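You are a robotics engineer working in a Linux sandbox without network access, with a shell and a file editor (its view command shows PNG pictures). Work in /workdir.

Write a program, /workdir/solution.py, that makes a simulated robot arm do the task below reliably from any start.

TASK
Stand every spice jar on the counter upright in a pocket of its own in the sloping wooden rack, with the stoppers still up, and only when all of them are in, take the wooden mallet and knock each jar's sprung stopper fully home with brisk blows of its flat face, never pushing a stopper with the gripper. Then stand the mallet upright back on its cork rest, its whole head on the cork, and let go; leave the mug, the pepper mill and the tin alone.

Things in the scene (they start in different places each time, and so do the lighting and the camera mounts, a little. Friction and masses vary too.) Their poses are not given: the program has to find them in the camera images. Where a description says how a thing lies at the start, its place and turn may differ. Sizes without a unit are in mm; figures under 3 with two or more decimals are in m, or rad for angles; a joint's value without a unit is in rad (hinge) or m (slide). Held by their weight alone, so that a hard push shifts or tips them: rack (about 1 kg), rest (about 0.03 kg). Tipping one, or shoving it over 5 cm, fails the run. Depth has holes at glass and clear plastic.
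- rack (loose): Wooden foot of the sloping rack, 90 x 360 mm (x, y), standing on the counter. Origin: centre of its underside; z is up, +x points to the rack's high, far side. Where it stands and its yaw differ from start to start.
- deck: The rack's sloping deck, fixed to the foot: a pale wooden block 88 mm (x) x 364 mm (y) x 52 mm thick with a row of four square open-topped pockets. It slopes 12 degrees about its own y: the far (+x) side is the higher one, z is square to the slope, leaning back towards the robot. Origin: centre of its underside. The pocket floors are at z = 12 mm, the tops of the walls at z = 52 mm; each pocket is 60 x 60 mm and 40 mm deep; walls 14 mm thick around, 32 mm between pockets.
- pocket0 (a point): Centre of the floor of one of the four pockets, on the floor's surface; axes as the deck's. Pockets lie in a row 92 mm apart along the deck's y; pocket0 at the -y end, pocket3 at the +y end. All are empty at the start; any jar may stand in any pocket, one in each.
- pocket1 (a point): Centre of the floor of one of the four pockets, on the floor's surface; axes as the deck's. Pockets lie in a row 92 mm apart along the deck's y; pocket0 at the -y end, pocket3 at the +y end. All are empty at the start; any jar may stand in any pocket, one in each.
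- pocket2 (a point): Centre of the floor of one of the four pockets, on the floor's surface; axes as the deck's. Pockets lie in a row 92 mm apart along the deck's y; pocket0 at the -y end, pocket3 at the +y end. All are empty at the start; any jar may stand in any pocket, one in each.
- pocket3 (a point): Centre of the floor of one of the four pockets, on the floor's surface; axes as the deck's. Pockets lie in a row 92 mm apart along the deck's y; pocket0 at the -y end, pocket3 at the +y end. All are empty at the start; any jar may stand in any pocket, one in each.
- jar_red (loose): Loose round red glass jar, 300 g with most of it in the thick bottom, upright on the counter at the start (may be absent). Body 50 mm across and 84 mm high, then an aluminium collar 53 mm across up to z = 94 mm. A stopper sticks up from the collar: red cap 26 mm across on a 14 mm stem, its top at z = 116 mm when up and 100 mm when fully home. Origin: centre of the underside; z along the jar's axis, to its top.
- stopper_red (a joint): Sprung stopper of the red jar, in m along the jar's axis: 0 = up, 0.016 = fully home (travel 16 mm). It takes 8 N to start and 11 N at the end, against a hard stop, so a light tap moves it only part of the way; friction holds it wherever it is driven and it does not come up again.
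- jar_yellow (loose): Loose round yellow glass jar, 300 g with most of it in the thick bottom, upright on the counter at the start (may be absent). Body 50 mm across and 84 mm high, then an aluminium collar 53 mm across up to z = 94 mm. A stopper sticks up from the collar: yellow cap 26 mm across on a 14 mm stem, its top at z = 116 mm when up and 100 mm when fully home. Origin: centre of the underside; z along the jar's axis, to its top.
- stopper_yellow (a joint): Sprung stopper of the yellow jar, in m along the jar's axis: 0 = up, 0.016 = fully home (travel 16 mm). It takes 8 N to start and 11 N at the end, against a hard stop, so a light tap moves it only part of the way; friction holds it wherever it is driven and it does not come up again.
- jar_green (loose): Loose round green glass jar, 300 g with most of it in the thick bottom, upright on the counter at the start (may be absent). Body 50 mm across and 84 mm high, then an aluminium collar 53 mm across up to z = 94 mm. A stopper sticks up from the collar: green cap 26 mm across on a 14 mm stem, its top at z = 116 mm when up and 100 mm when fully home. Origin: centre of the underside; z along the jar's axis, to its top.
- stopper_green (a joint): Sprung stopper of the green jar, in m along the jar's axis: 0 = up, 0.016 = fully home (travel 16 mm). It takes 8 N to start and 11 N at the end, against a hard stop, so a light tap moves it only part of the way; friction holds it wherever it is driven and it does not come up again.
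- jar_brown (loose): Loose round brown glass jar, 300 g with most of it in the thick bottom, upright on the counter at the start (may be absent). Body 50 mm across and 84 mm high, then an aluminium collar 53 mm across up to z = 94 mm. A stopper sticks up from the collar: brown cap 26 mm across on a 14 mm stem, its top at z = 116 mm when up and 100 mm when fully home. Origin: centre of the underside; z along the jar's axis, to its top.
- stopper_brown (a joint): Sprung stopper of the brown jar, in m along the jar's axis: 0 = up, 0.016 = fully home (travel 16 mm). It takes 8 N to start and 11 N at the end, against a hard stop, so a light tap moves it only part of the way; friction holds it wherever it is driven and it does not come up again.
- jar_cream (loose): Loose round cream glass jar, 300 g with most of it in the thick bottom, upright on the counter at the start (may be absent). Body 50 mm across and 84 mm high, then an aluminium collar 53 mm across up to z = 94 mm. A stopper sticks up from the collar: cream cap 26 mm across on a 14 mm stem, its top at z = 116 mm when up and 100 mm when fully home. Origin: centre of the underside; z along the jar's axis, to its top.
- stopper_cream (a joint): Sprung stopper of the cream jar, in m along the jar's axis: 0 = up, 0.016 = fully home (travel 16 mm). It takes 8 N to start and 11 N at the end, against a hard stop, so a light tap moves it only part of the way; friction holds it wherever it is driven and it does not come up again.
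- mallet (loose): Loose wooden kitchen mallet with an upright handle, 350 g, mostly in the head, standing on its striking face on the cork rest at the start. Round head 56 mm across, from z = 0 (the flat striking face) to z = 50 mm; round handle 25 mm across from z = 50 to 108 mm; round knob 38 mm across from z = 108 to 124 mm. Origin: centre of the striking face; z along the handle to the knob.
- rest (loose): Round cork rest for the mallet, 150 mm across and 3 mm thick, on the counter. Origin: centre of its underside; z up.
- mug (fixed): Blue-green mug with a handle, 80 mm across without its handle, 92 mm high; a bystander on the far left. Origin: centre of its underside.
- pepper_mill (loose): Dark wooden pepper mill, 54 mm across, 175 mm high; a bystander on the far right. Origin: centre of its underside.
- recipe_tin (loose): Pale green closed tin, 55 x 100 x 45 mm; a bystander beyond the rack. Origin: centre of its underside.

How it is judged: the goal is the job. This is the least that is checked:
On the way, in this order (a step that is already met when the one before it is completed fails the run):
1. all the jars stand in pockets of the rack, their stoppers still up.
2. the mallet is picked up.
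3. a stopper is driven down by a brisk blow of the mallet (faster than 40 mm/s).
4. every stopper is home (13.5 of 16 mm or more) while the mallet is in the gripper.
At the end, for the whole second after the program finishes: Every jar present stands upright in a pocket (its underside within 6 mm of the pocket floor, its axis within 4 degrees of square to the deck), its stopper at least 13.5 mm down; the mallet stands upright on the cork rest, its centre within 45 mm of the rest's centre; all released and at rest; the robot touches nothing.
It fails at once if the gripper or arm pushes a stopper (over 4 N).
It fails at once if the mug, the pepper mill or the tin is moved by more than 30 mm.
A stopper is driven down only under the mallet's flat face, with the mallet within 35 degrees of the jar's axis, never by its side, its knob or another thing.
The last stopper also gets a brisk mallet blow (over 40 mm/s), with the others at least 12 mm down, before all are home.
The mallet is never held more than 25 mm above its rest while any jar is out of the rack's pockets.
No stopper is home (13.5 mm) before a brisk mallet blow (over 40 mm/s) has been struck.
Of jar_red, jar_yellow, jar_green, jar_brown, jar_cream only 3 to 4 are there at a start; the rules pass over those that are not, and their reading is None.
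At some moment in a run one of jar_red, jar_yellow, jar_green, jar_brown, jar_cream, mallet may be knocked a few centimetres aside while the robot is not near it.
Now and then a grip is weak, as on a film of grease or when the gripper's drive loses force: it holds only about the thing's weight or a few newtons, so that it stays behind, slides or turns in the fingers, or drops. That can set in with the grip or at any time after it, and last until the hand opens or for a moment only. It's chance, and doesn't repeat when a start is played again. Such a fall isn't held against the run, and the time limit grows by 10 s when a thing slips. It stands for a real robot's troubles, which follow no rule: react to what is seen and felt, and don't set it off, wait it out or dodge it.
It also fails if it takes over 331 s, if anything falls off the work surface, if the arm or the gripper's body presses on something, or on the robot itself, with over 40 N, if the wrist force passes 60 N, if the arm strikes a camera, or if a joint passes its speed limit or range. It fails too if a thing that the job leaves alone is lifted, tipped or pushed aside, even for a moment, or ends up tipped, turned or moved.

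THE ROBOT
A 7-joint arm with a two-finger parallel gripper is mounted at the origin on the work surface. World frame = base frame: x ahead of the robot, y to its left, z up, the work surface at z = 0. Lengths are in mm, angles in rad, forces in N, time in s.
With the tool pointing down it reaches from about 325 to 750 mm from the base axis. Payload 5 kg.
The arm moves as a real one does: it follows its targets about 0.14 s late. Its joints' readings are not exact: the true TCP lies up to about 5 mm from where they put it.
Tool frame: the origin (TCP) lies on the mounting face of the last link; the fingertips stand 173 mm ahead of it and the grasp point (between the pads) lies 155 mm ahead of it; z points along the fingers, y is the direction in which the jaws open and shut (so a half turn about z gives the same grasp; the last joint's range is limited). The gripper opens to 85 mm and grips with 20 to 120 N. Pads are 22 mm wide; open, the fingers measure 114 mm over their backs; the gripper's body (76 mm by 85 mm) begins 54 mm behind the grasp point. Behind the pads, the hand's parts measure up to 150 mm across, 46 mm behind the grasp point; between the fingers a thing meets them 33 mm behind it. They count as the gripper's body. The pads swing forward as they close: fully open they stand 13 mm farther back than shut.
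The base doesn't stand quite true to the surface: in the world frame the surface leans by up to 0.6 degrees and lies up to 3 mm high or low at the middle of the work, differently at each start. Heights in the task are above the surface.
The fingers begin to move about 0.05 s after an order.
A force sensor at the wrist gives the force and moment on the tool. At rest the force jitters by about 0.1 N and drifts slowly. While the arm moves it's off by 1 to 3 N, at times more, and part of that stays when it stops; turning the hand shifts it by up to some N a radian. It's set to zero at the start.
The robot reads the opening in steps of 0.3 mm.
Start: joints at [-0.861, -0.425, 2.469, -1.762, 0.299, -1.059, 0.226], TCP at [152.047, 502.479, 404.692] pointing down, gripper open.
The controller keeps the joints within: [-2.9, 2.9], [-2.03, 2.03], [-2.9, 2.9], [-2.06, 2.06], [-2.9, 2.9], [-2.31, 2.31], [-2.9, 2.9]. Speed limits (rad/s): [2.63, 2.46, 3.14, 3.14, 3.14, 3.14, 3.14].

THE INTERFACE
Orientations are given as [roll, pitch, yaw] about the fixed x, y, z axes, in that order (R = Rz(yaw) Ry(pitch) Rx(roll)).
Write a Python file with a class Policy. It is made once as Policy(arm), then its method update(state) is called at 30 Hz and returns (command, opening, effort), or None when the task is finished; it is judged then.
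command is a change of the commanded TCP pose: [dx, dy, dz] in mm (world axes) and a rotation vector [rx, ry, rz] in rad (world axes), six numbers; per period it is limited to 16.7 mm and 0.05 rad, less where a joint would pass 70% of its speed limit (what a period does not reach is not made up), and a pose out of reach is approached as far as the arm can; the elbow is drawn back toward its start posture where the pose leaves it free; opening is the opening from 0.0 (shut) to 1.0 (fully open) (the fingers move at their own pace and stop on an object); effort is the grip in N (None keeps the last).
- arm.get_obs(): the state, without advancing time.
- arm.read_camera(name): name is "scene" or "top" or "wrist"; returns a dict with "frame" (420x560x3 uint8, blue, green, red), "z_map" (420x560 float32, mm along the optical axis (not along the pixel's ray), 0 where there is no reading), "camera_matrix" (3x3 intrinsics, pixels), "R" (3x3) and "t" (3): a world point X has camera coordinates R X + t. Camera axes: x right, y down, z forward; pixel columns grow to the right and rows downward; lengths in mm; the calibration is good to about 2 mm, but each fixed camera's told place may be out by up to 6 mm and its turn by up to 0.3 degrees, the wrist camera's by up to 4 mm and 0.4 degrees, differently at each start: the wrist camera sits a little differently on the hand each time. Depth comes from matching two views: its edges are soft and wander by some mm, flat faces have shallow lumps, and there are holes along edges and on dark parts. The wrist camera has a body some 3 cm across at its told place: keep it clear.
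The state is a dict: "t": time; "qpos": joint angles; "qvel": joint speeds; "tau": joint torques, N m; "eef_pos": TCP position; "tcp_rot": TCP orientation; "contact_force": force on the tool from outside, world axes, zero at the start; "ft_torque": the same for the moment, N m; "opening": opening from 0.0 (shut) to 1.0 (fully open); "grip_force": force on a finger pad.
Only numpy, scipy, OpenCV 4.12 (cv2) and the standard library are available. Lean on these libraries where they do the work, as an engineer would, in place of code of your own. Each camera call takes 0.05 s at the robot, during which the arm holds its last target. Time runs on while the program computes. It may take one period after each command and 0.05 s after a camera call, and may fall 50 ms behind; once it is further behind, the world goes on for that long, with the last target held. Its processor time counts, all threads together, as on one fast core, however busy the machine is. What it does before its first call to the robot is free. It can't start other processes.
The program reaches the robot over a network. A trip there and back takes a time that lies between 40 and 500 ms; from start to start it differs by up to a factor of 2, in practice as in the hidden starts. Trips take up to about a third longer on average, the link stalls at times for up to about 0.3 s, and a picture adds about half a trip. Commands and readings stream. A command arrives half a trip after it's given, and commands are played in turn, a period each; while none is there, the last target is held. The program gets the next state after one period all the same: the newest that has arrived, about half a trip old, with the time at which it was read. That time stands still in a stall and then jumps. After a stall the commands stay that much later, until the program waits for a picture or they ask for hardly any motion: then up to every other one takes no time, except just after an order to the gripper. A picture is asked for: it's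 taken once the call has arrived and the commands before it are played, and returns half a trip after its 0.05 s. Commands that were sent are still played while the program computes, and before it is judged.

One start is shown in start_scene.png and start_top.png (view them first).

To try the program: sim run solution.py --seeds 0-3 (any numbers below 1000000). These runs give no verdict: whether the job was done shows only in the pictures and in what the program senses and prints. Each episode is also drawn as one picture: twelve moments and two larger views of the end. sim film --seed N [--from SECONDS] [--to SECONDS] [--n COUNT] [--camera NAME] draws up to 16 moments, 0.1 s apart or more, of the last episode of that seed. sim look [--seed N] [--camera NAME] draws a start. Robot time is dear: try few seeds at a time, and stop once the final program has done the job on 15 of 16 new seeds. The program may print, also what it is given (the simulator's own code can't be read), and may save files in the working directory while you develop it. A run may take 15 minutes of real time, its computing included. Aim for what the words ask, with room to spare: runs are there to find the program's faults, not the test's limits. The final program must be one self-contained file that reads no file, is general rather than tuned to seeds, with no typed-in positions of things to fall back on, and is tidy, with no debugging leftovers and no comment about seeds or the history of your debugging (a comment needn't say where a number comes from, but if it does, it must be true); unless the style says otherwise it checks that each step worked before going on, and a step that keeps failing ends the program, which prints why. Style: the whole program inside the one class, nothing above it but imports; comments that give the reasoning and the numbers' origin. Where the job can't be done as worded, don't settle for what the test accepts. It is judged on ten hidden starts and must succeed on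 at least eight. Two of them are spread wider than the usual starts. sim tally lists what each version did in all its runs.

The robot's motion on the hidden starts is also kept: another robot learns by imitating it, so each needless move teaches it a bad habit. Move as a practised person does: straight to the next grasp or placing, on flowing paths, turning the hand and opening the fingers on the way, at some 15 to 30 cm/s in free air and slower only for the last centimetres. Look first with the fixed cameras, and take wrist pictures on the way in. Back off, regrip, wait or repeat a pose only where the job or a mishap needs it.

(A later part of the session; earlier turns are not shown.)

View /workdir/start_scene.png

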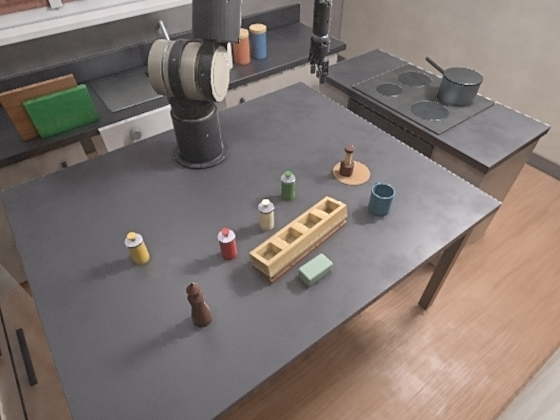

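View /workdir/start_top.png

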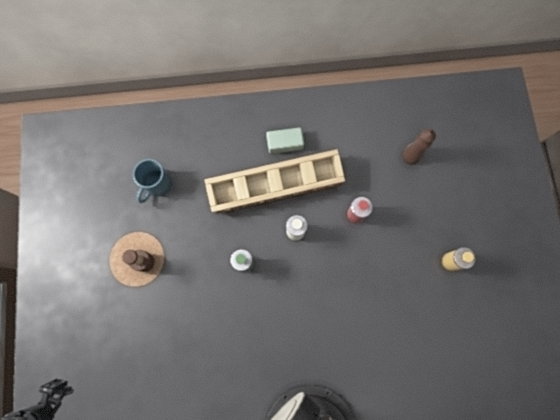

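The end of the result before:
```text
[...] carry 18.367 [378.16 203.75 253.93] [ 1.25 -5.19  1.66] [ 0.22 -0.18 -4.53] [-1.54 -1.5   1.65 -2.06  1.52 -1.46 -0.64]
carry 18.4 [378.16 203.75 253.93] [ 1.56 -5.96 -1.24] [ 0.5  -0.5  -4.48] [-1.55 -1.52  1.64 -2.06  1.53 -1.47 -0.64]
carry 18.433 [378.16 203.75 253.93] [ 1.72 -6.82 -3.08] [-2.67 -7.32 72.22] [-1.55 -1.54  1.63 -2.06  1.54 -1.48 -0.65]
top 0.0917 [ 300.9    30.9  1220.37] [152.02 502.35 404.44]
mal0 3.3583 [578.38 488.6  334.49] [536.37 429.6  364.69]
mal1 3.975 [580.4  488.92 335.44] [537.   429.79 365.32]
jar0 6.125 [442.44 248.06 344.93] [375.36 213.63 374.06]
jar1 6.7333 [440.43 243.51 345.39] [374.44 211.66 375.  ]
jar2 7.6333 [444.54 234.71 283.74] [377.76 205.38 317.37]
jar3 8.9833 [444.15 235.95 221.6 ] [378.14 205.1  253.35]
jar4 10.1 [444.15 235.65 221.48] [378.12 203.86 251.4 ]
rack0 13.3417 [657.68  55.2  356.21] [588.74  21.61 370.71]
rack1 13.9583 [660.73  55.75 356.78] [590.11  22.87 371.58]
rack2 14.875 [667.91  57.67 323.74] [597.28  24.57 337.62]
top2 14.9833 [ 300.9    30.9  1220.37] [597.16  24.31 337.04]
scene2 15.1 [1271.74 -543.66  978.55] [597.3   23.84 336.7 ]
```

```bash
cd /workdir/dev; cat > kin.py <<'E'
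from lib import *
import itertools
from scipy.spatial.transform import Rotation as Ro
L,P=load('../data/ex.pkl')
Q=np.array([l[1]['qpos'] for l in L]);X=np.array([l[1]['eef_pos'] for l in L]);R=Ro.from_euler('xyz',[l[1]['tcp_rot'] for l in L])
print(Q.min(0),Q.max(0))
res=[]
for ax in itertools.product('xy',repeat=3):
  for sg in itertools.product([1,-1],repeat=7):
    r=Ro.identity(len(Q[::10]))
    for i,a in enumerate('z'+ax[0]+'z'+ax[1]+'z'+ax[2]+'z'): r=r*Ro.from_euler(a,sg[i]*Q[::10,i])
    d=r.inv()*R[::10];e=(d*d.mean().inv()).magnitude().mean();res.append((e,ax,sg,d.mean().as_rotvec()))
res.sort(key=lambda x:x[0])
for r in res[:6]:print(r)
from scipy.optimize import least_squares
def rot(x,Q):
    r=Ro.identity(len(Q));fr=[]
    for i in range(7):
        a=x[3*i:3*i+3];r=r*Ro.from_rotvec(np.outer(Q[:,i],a/np.linalg.norm(a)));fr.append(r)
    return r*Ro.from_rotvec(x[21:]),fr
best=None;rng=np.random.default_rng(0)
for t in range(25):
    x=rng.normal(size=24);x[:3]=[0,0,1]
    s=least_squares(lambda x:(rot(x,Q[::8])[0].inv()*R[::8]).as_rotvec().ravel(),x,max_nfev=40)
    if best is None or s.cost<best.cost:best=s
x=best.x;a=x[:21].reshape(7,3);print(best.cost,a/np.linalg.norm(a,axis=1)[:,None],x[21:])
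E
python3 kin.py
```

```text
[-2.12 -1.57  1.36 -2.06  0.3  -1.69 -0.67] [-0.86 -0.36  2.62 -1.07  1.58 -0.85  0.45]
(np.float64(3.8729831395291964e-16), ('y', 'y', 'y'), (1, 1, 1, -1, 1, -1, 1), array([-0.  , -0.  , -3.14]))
(np.float64(0.08772130511690471), ('x', 'x', 'x'), (1, -1, 1, 1, 1, 1, 1), array([-0.04,  0.04, -0.  ]))
(np.float64(0.08772130511690497), ('x', 'x', 'x'), (1, 1, 1, -1, 1, -1, 1), array([0.04, 0.04, 0.  ]))
(np.float64(0.12393580374120766), ('y', 'y', 'y'), (1, -1, 1, 1, 1, 1, 1), array([ 0.13, -0.  , -3.14]))
(np.float64(0.3864456604246557), ('y', 'y', 'x'), (1, -1, 1, 1, 1, -1, -1), array([ 1.39, -1.31, -2.  ]))
(np.float64(0.3910854290702382), ('x', 'x', 'y'), (1, 1, 1, -1, 1, -1, -1), array([ 1.06, -0.99,  0.42]))
6.61063514264385e-30 [[-0. -0.  1.]
 [ 0.  1. -0.]
 [-0. -0.  1.]
 [-0. -1. -0.]
 [-0. -0.  1.]
 [-0. -1.  0.]
 [-0.  0.  1.]] [-0.    0.    3.14]
```

```bash
cd /workdir/dev; cat > kin.py <<'E'
from lib import *
from scipy.spatial.transform import Rotation as Ro
L,P=load('../data/ex.pkl')
Q=np.array([l[1]['qpos'] for l in L]);X=np.array([l[1]['eef_pos'] for l in L])
sg=(1,1,1,-1,1,-1,1);r=Ro.identity(len(Q));cols=[np.tile([0,0,1.],(len(Q),1))];nm=['b_z']
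for i,a in enumerate('zyzyzyz'):
    r=r*Ro.from_euler(a,sg[i]*Q[:,i]);M=r.as_matrix()
    for j in ((0,1) if a=='z' else (0,2)): cols.append(M[:,:,j]);nm.append(f'{i+1}{"xyz"[j]}')
A=np.stack(cols,-1).reshape(-1,len(cols));x,res,rk,sv=np.linalg.lstsq(A,X.ravel(),rcond=None)
print(dict(zip(nm,x.round(2))),res,rk,len(nm))
for l in L[::12]:print(l[1]['t'],l[1]['eef_pos'],l[1]['qpos'])
E
python3 kin.py
```

```text
{'b_z': np.float64(362.65), '1x': np.float64(-0.0), '1y': np.float64(110.5), '2x': np.float64(0.0), '2z': np.float64(421.18), '3x': np.float64(0.0), '3y': np.float64(-95.67), '4x': np.float64(-0.0), '4z': np.float64(340.23), '5x': np.float64(-0.0), '5y': np.float64(-69.2), '6x': np.float64(-0.0), '6z': np.float64(199.51), '7x': np.float64(0.0), '7y': np.float64(0.0)} [0.] 15 15
0.0 [152.   502.35 404.44] [-0.86 -0.43  2.47 -1.76  0.3  -1.06  0.23]
0.7167 [158.15 501.15 404.08] [-0.88 -0.43  2.47 -1.76  0.3  -1.06  0.22]
1.1167 [198.23 493.78 400.12] [-0.97 -0.46  2.47 -1.74  0.32 -1.06  0.19]
1.5167 [261.4  482.14 393.7 ] [-1.13 -0.52  2.48 -1.68  0.35 -1.06  0.14]
1.9167 [337.73 467.49 385.84] [-1.33 -0.6   2.51 -1.57  0.39 -1.09  0.1 ]
2.3167 [415.27 452.4  377.61] [-1.53 -0.71  2.54 -1.42  0.42 -1.14  0.09]
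2.7167 [482.29 439.2  370.25] [-1.69 -0.81  2.56 -1.25  0.44 -1.21  0.1 ]
3.1167 [526.87 430.23 364.98] [-1.81 -0.88  2.59 -1.11  0.44 -1.26  0.13]
3.625 [536.47 430.65 365.63] [-1.83 -0.9   2.6  -1.07  0.43 -1.28  0.14]
4.1417 [537.17 429.79 365.41] [-1.84 -0.9   2.62 -1.07  0.42 -1.28  0.15]
4.5417 [521.4  407.62 365.03] [-1.8  -0.83  2.6  -1.21  0.42 -1.21  0.18]
4.9417 [482.44 355.95 368.84] [-1.7  -0.68  2.54 -1.49  0.41 -1.09  0.25]
5.3417 [435.27 292.7  372.22] [-1.54 -0.51  2.43 -1.8   0.39 -0.98  0.36]
5.7417 [393.97 238.44 375.35] [-1.33 -0.36  2.22 -2.03  0.38 -0.91  0.43]
6.2583 [374.53 212.43 374.18] [-1.25 -0.62  1.89 -2.06  0.7  -0.99  0.08]
6.8167 [374.45 211.63 374.9 ] [-1.25 -0.61  1.89 -2.06  0.71 -1.    0.08]
7.2167 [374.83 209.45 340.09] [-1.36 -0.83  1.87 -2.06  0.99 -1.05 -0.2 ]
7.7333 [377.54 206.11 319.33] [-1.42 -0.98  1.83 -2.06  1.14 -1.11 -0.36]
8.1333 [377.2  205.5  297.56] [-1.46 -1.14  1.79 -2.06  1.27 -1.19 -0.47]
8.5333 [378.26 202.67 258.09] [-1.54 -1.49  1.65 -2.06  1.52 -1.46 -0.64]
9.05 [378.14 205.36 253.77] [-1.56 -1.54  1.61 -2.06  1.58 -1.53 -0.67]
9.45 [378.13 203.8  251.33] [-1.56 -1.56  1.61 -2.06  1.58 -1.53 -0.67]
9.85 [378.12 203.85 251.39] [-1.56 -1.56  1.61 -2.06  1.58 -1.53 -0.67]
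10.3667 [377.62 203.38 254.27] [-1.56 -1.55  1.6  -2.06  1.57 -1.54 -0.67]
10.7667 [377.97 204.67 315.82] [-1.56 -1.45  1.49 -2.01  1.43 -1.6  -0.62]
11.1667 [378.11 204.2  385.27] [-1.56 -1.34  1.37 -1.91  1.3  -1.68 -0.56]
11.5667 [385.28 198.51 393.31] [-1.57 -1.32  1.37 -1.89  1.27 -1.67 -0.56]
11.9667 [425.49 163.12 389.89] [-1.67 -1.27  1.43 -1.86  1.27 -1.57 -0.61]
12.3667 [483.54 113.4  382.81] [-1.81 -1.19  1.55 -1.8   1.26 -1.43 -0.65]
12.7667 [541.62  63.06 376.53] [-1.95 -1.09  1.71 -1.7   1.2  -1.26 -0.65]
13.1667 [581.72  27.51 371.63] [-2.06 -1.01  1.85 -1.62  1.13 -1.14 -0.62]
13.675 [590.37  23.32 369.38] [-2.08 -0.95  1.94 -1.61  1.04 -1.06 -0.56]
14.1917 [591.9   23.51 366.05] [-2.08 -0.89  2.02 -1.63  0.96 -1.   -0.5 ]
14.5917 [597.22  23.3  335.72] [-2.12 -0.88  2.13 -1.64  0.93 -0.91 -0.47]
15.3333 [596.37  23.38 335.32] [-2.12 -0.84  2.19 -1.66  0.86 -0.87 -0.41]
15.7333 [571.19  45.78 343.76] [-2.04 -0.77  2.19 -1.73  0.8  -0.85 -0.34]
16.1333 [521.13  87.57 357.45] [-1.84 -0.69  2.12 -1.85  0.74 -0.87 -0.23]
16.5333 [461.25 137.09 373.31] [-1.59 -0.65  1.98 -1.95  0.73 -0.94 -0.14]
16.9333 [408.52 180.21 387.36] [-1.38 -0.66  1.85 -2.    0.74 -1.03 -0.07]
17.3333 [380.06 202.99 394.73] [-1.27 -0.68  1.79 -2.01  0.76 -1.09 -0.03]
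17.7333 [377.29 205.1  367.5 ] [-1.32 -0.73  1.84 -2.05  0.85 -1.05 -0.09]
18.1333 [377.19 202.97 290.9 ] [-1.48 -1.2   1.77 -2.06  1.32 -1.24 -0.5 ]
```

```bash
cd /workdir/dev; cat > fit.py <<'E'
from lib import *
import glob,time
from scipy.spatial.transform import Rotation as Ro
from scipy.optimize import least_squares
L,P=load('../data/ex.pkl');P={n:(k,o) for n,k,o in P}
JAR=np.array([(25,0,84),(26.5,84,94),(7,94,110),(13,110,116)]);MAL=np.array([(28,0,50),(12.5,50,108),(19,108,124)])
def sd(parts,p,b,a):
    d=p-b;z=d@a;r=np.linalg.norm(d-z[:,None]*a,axis=1)
    u=r[:,None]-parts[:,0];v=abs(z[:,None]-parts[:,1:].mean(1))-(parts[:,2]-parts[:,1])/2
    return (np.hypot(np.maximum(u,0),np.maximum(v,0))+np.minimum(np.maximum(u,v),0)).min(1)
def fit(parts,p,b,a):
    def un(x):
        aa=Ro.from_rotvec([x[3]/100,x[4]/100,0]).apply(a);return b+100*a+x[:3]-100*aa,aa
    x=np.zeros(5)
    for f in(3,.6):x=least_squares(lambda x:sd(parts,p,*un(x)),x,loss='cauchy',f_scale=f,diff_step=None).x
    return *un(x),np.median(abs(sd(parts,p,*un(x))))
def pts(k):
    ok=cv2.erode((k['z_map']>0).astype('u1'),np.ones((1,1)))>0
    return cloud(k)[ok]
for n,c,parts in [('mal0',[537,430],MAL),('mal1',[537,430],MAL)]+[('jar%d'%i,[378,204],JAR) for i in range(5)]:
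    p=pts(P[n][0]);t=p[abs(p[:,2])<12];t=t[np.linalg.norm(t[:,:2]-c,axis=1)>90][::20];pl=np.linalg.lstsq(np.c_[t[:,:2]-c,np.ones(len(t))],t[:,2],rcond=None)[0]
    q=p[(np.linalg.norm(p[:,:2]-c,axis=1)<(42 if n<'jar3' or n[0]=='m' else 28))&(p[:,2]>15)&(p[:,2]<135)];q=q[::max(1,len(q)//800)]
    t0=time.time();b,a,e=fit(parts,q,np.r_[c,0.],np.array([0,0,1.]));z=(q-b)@a
    hs=[np.median(z[abs(z-h)<3]) for h in((94,116) if parts is JAR else (50,124))]
    top=q[abs(z-parts[-1,2])<2.5].mean(0)
    print(n,'plane',pl*[1e3,1e3,1],'top',b+a*parts[-1,2],top,'tilt',a[:2]*57.3,'base',b,round(e,2),np.array(hs),round(time.time()-t0,3))
ims=[]
for f in sorted(glob.glob('../data/s*.pkl')):
    d=pickle.load(open(f,'rb'));o=d['obs'];R=Ro.from_euler('xyz',o['tcp_rot']);p=R.inv().apply(pts(d['wrist'])-o['eef_pos']);p=p[p[:,2]<200]
    k=d['wrist'];print(R.inv().apply(-k['R'].T@k['t']-o['eef_pos']))
    im=np.zeros((400,640,3),'u1');im[np.clip(((p[:,2]-80)*4).astype(int),0,399),np.clip((p[:,1]*4+320).astype(int),0,639)]=cv2.applyColorMap(np.clip((p[:,0]+10)*6,0,255).astype('u1'),cv2.COLORMAP_TURBO)[:,0];im[:,320]=255;ims.append(im)
sheet(ims,'../pics/a.png',2)
E
python3 fit.py
```

View /workdir/pics/a.png

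```text
mal0 plane [-10.55  -2.32  -1.33] top [545.94 424.4  125.36] [547.67 427.33 125.22] tilt [ 0.57 -0.38] base [544.72 425.22   1.37] 0.52 [ 50.05 123.88] 0.06
mal1 plane [-10.24  -2.44  -1.29] top [547.14 423.84 125.29] [547.74 427.12 125.21] tilt [ 0.97 -0.7 ] base [545.05 425.36   1.32] 0.57 [ 49.96 123.96] 0.045
jar0 plane [-10.09  -3.39   0.89] top [376.87 202.57 117.  ] [378.26 203.74 116.93] tilt [-0.1  -0.26] base [377.08 203.1    1.  ] 0.56 [ 93.97 115.95] 0.038
jar1 plane [-10.46  -3.54   0.88] top [377.22 203.15 117.08] [378.41 203.68 117.05] tilt [ 0.31 -0.06] base [376.61 203.27   1.08] 0.54 [ 93.96 116.04] 0.058
jar2 plane [-13.28  -4.71   0.74] top [376.26 202.18 116.92] [377.81 202.86 116.89] tilt [0.49 0.4 ] base [375.27 201.37   0.92] 0.48 [ 93.9  116.08] 0.034
jar3 plane [-15.3   -4.52   0.95] top [376.26 202.18 117.15] [377.87 202.55 117.  ] tilt [0.61 0.49] base [375.02 201.18   1.16] 0.41 [ 93.97 115.97] 0.03
jar4 plane [-15.1   -4.68   0.92] top [375.87 205.76 117.16] [377.61 204.07 117.16] tilt [ 0.8 -0. ] base [374.25 205.76   1.17] 0.47 [ 93.92 116.06] 0.049
[ 70.82 -18.8   29.97]
[ 70.79 -18.75  29.99]
[ 70.8  -18.78  29.99]
[ 70.8  -18.78  29.99]
```

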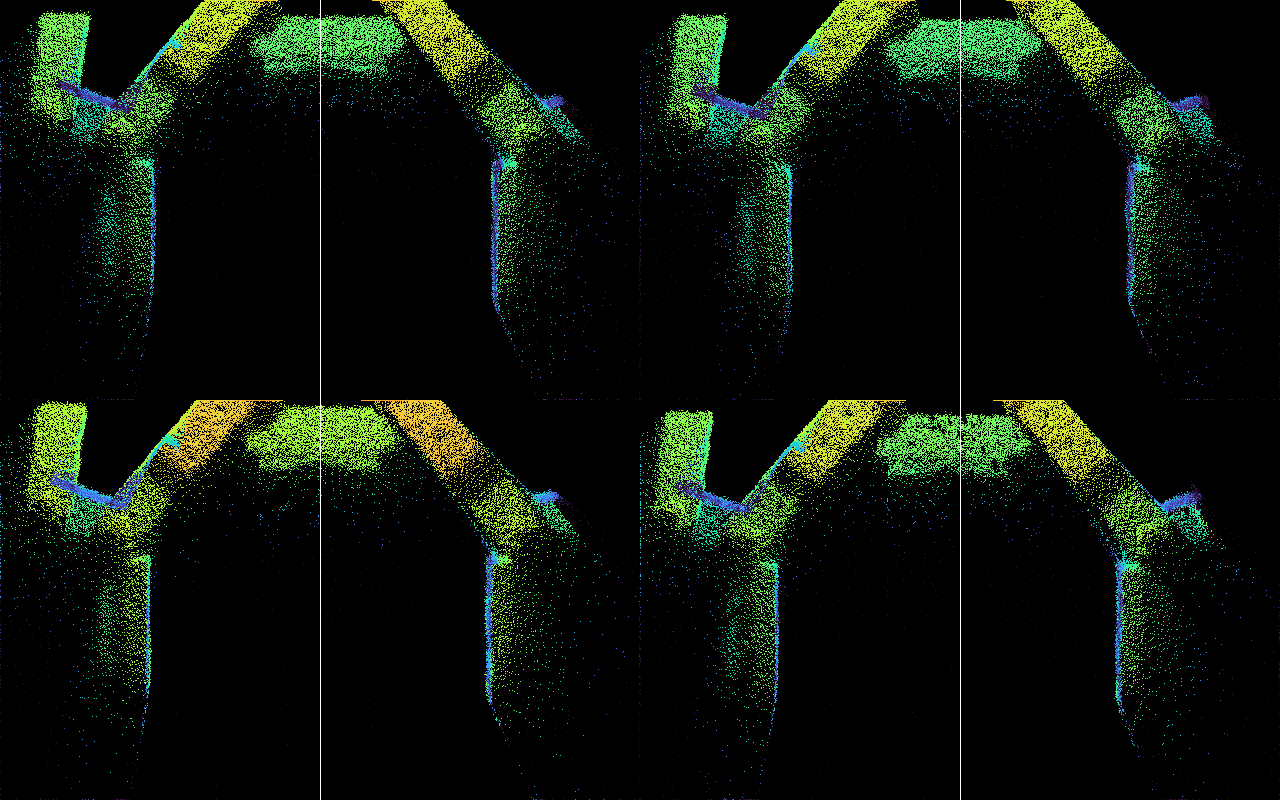

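```bash
cd /workdir/dev; cat > fit2.py <<'E'
exec(open('fit.py').read().split("for n,c,parts")[0])
def pts2(k,g=.03,w=3):
    z=k['z_map'];ker=np.ones((w,w),'u1');hi=cv2.dilate(z,ker);lo=cv2.erode(np.where(z>0,z,1e4).astype('f4'),ker)
    return cloud(k)[(z>0)&(hi-lo<g*z)]
def circ(im,k,c,a,r,col,o,S):
    u=np.cross(a,[1,0,0]);u/=np.linalg.norm(u);v=np.cross(a,u);t=np.linspace(0,6.28,40)[:,None]
    X=(c+r*(np.cos(t)*u+np.sin(t)*v))@k['R'].T+k['t'];x=X@k['camera_matrix'].T;x=(x[:,:2]/x[:,2:]-o+.5)*S-.5
    for p in x:cv2.circle(im,tuple(p.round().astype(int)),1,col,-1)
ims=[]
for n,c,parts in [('mal1',[547,427],MAL)]+[('jar%d'%i,[378,204],JAR) for i in (1,2,4)]:
    k=P[n][0];p=pts2(k,.022)
    q=p[(np.linalg.norm(p[:,:2]-c,axis=1)<(42 if n<'jar3' or n[0]=='m' else 27))&(p[:,2]>15)&(p[:,2]<135)];Q=q;q=q[::max(1,len(q)//800)]
    b,a,e=fit(parts,q,np.r_[c,0.],np.array([0,0,1.]));z=(Q-b)@a
    top=Q[abs(z-parts[-1,2])<2.5].mean(0);print(n,b+a*parts[-1,2],top,a[:2]*57.3,e)
    x=k['camera_matrix']@(k['R']@top+k['t']);o=(x[:2]/x[2]).astype(int)-[75,95];S=4
    for src in(k['frame'],hm(k)):
        im=cv2.resize(src[o[1]:o[1]+150,o[0]:o[0]+150],None,fx=S,fy=S,interpolation=cv2.INTER_CUBIC)
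        for r,z0,z1 in parts[[1 if parts is JAR else 0,-1]]:
            circ(im,k,b+a*z1,a,r,(0,255,0),o,S);circ(im,k,top+a*(z1-parts[-1,2]),a,r,(255,0,0),o,S)
        ims.append(im)
sheet(ims[::2]+ims[1::2],'../pics/a.png',4)
E
python3 fit2.py
```

View /workdir/pics/a.png

```text
mal1 [544.7  424.59 125.47] [547.79 427.45 125.28] [ 0.86 -0.14] 0.47462204233459104
jar1 [376.19 203.39 117.18] [378.35 203.8  117.13] [0.71 0.44] 0.42551344658485846
jar2 [376.6  201.12 116.96] [377.79 203.01 117.06] [0.93 0.32] 0.4091083957276922
jar4 [376.27 205.06 117.15] [377.84 204.77 117.24] [0.81 0.25] 0.3861777131183288
```

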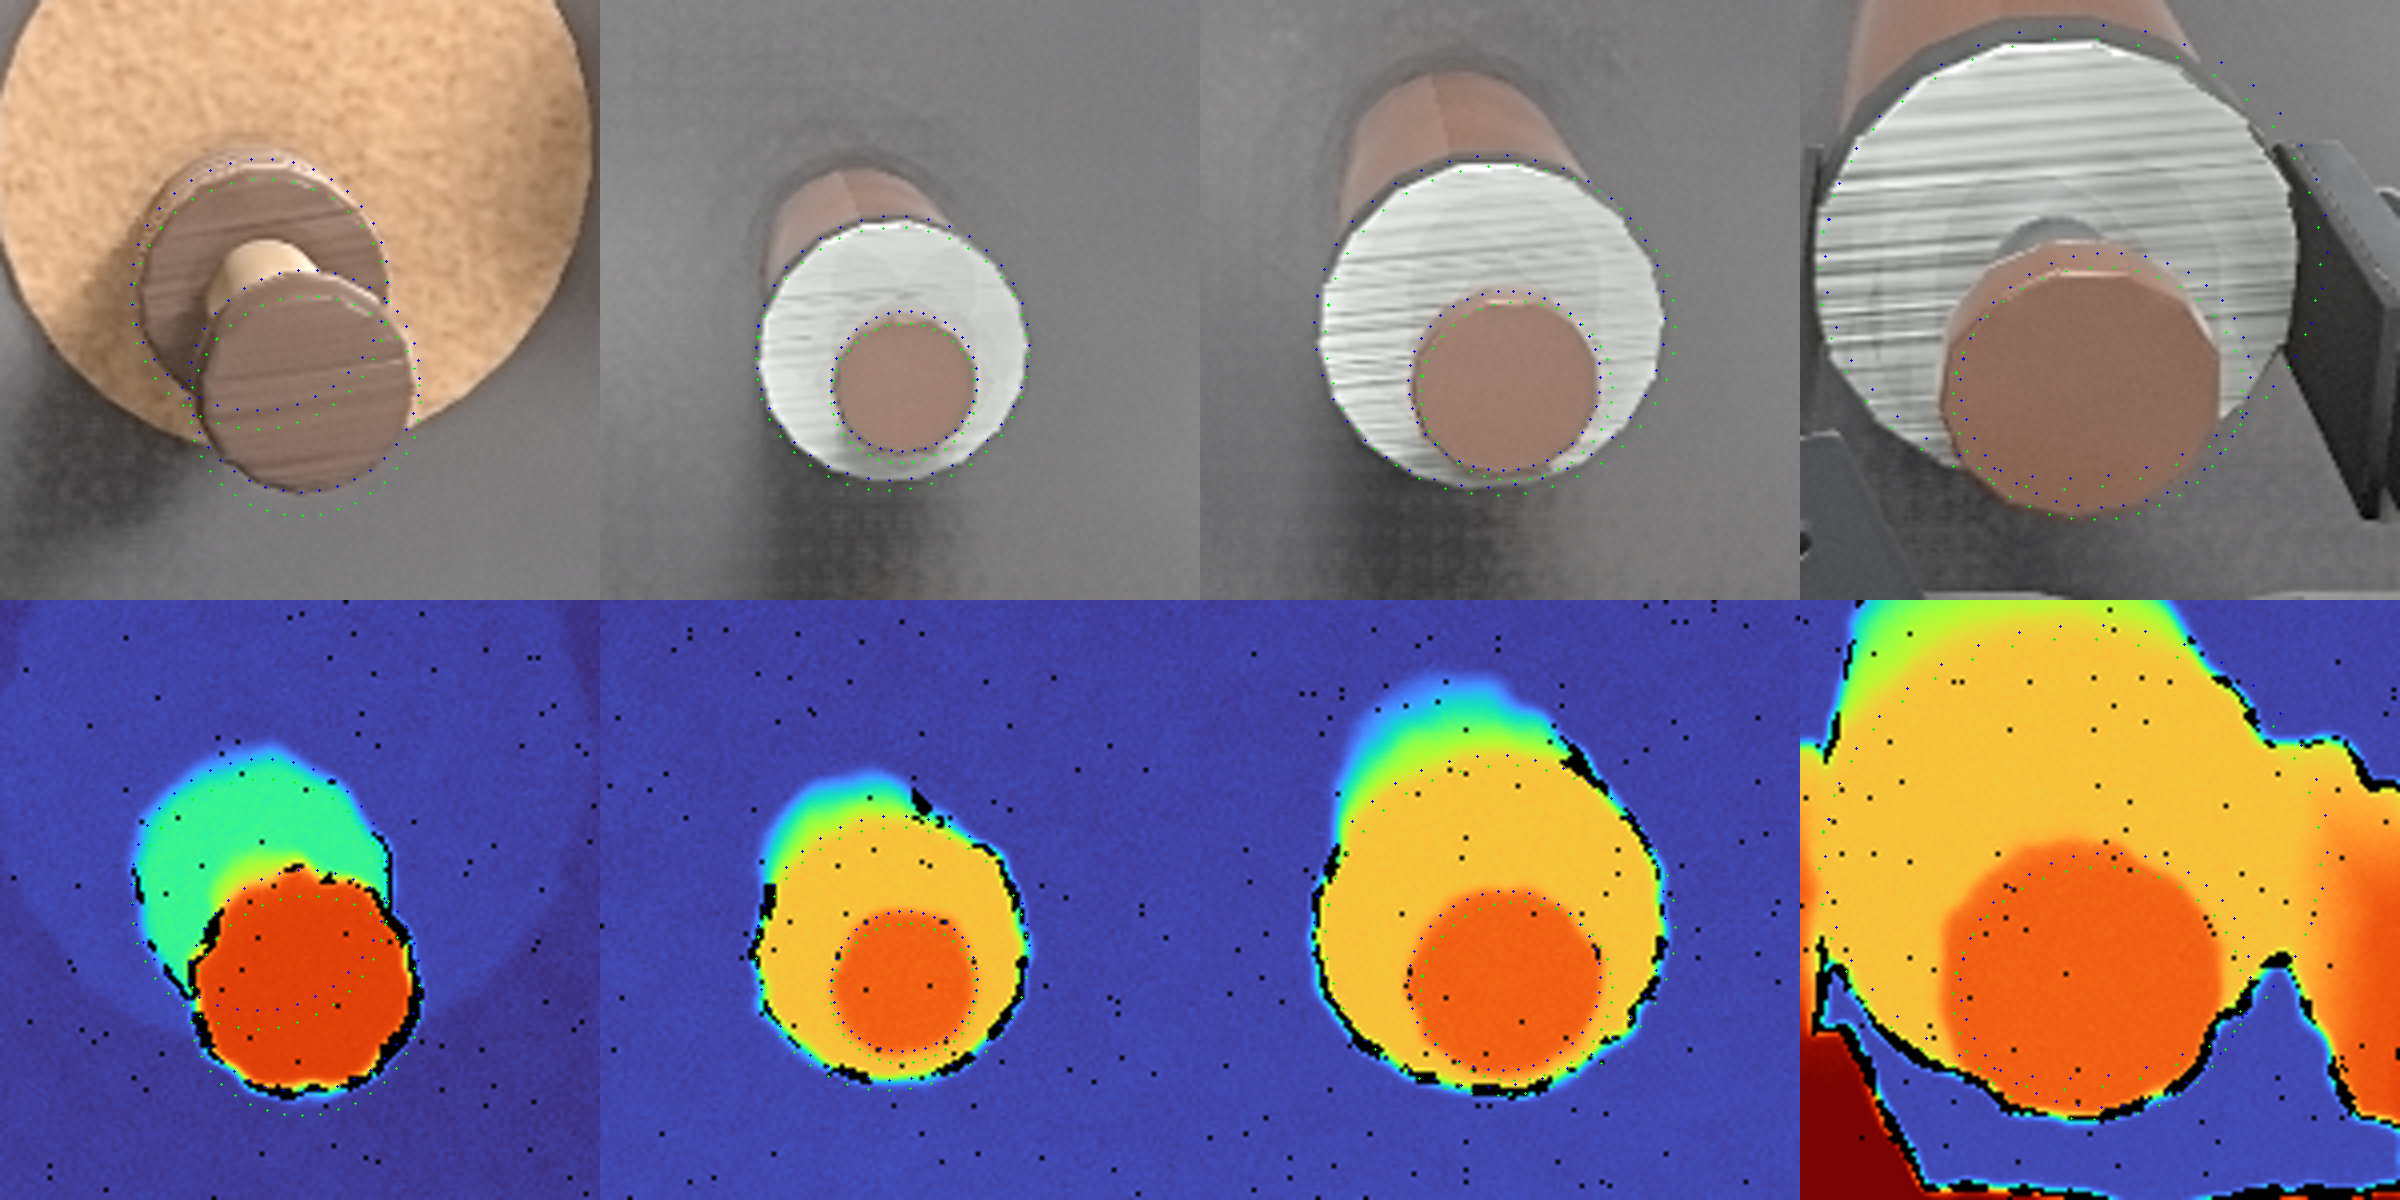

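```bash
cd /workdir/dev; cat > fit3.py <<'E'
exec(open('fit.py').read().split("for n,c,parts")[0])
ims=[]
for n in('rack1','rack2'):
    k=P[n][0];p=pts(k);R=(Ro.from_euler('z',.19)*Ro.from_euler('y',-np.radians(12))).as_matrix();c=np.array([661,-10,72.])
    for tol in(10,4,2,1.5):
        l=(p-c)@R;m=(abs(l[:,0])<55)&(abs(l[:,1])<190)&(abs(l[:,2])<tol);a=np.linalg.lstsq(np.c_[l[m,:2],np.ones(m.sum())],l[m,2],rcond=None)[0]
        c=c+R[:,2]*a[2];R=R@Ro.from_rotvec([a[1],-a[0],0]).as_matrix()
    print(c,Ro.from_matrix(R).as_euler('ZYX',degrees=True))
    S=4;x,y=np.mgrid[70:-70:-1/S,210:-210:-1/S];X=c+x[...,None]*R[:,0]+y[...,None]*R[:,1];u=(X@k['R'].T+k['t'])@k['camera_matrix'].T;uv=(u[...,:2]/u[...,2:]).astype('f4')
    im=cv2.remap(k['frame'],uv,None,cv2.INTER_CUBIC);h=((cloud(k)-c)@R[:,2]).astype('f4');h[k['z_map']==0]=np.nan;h=cv2.remap(h,uv,None,cv2.INTER_NEAREST)
    for th,col in((-3,(0,0,255)),(-20,(255,0,0))):
        m=cv2.medianBlur((h>th).astype('u1'),9);im[cv2.morphologyEx(m,cv2.MORPH_GRADIENT,np.ones((2,2)))>0]=col
    ims.append(im)
sheet(ims,'../pics/a.png',1)
E
python3 fit3.py
```

View /workdir/pics/a.png

```text
[660.45 -10.11  74.7 ] [ 10.89 -11.18  -0.13]
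[660.41 -10.11  74.89] [ 10.88 -11.19  -0.13]
```

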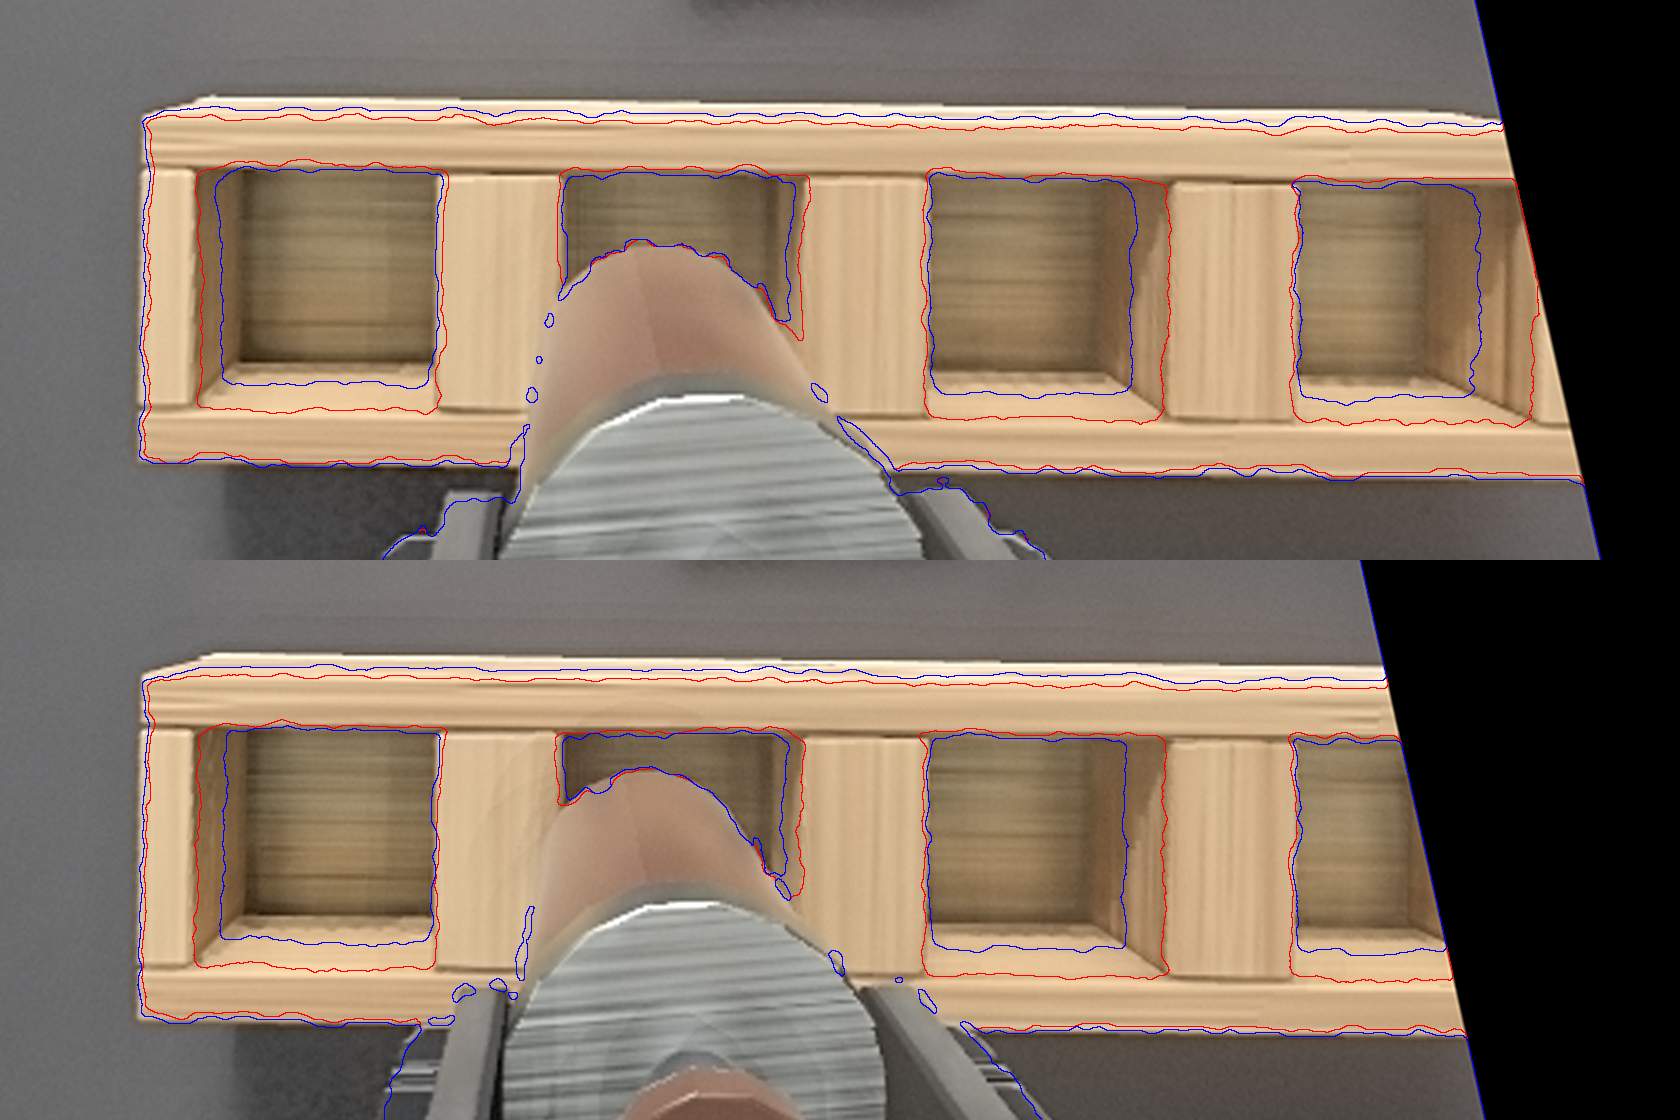

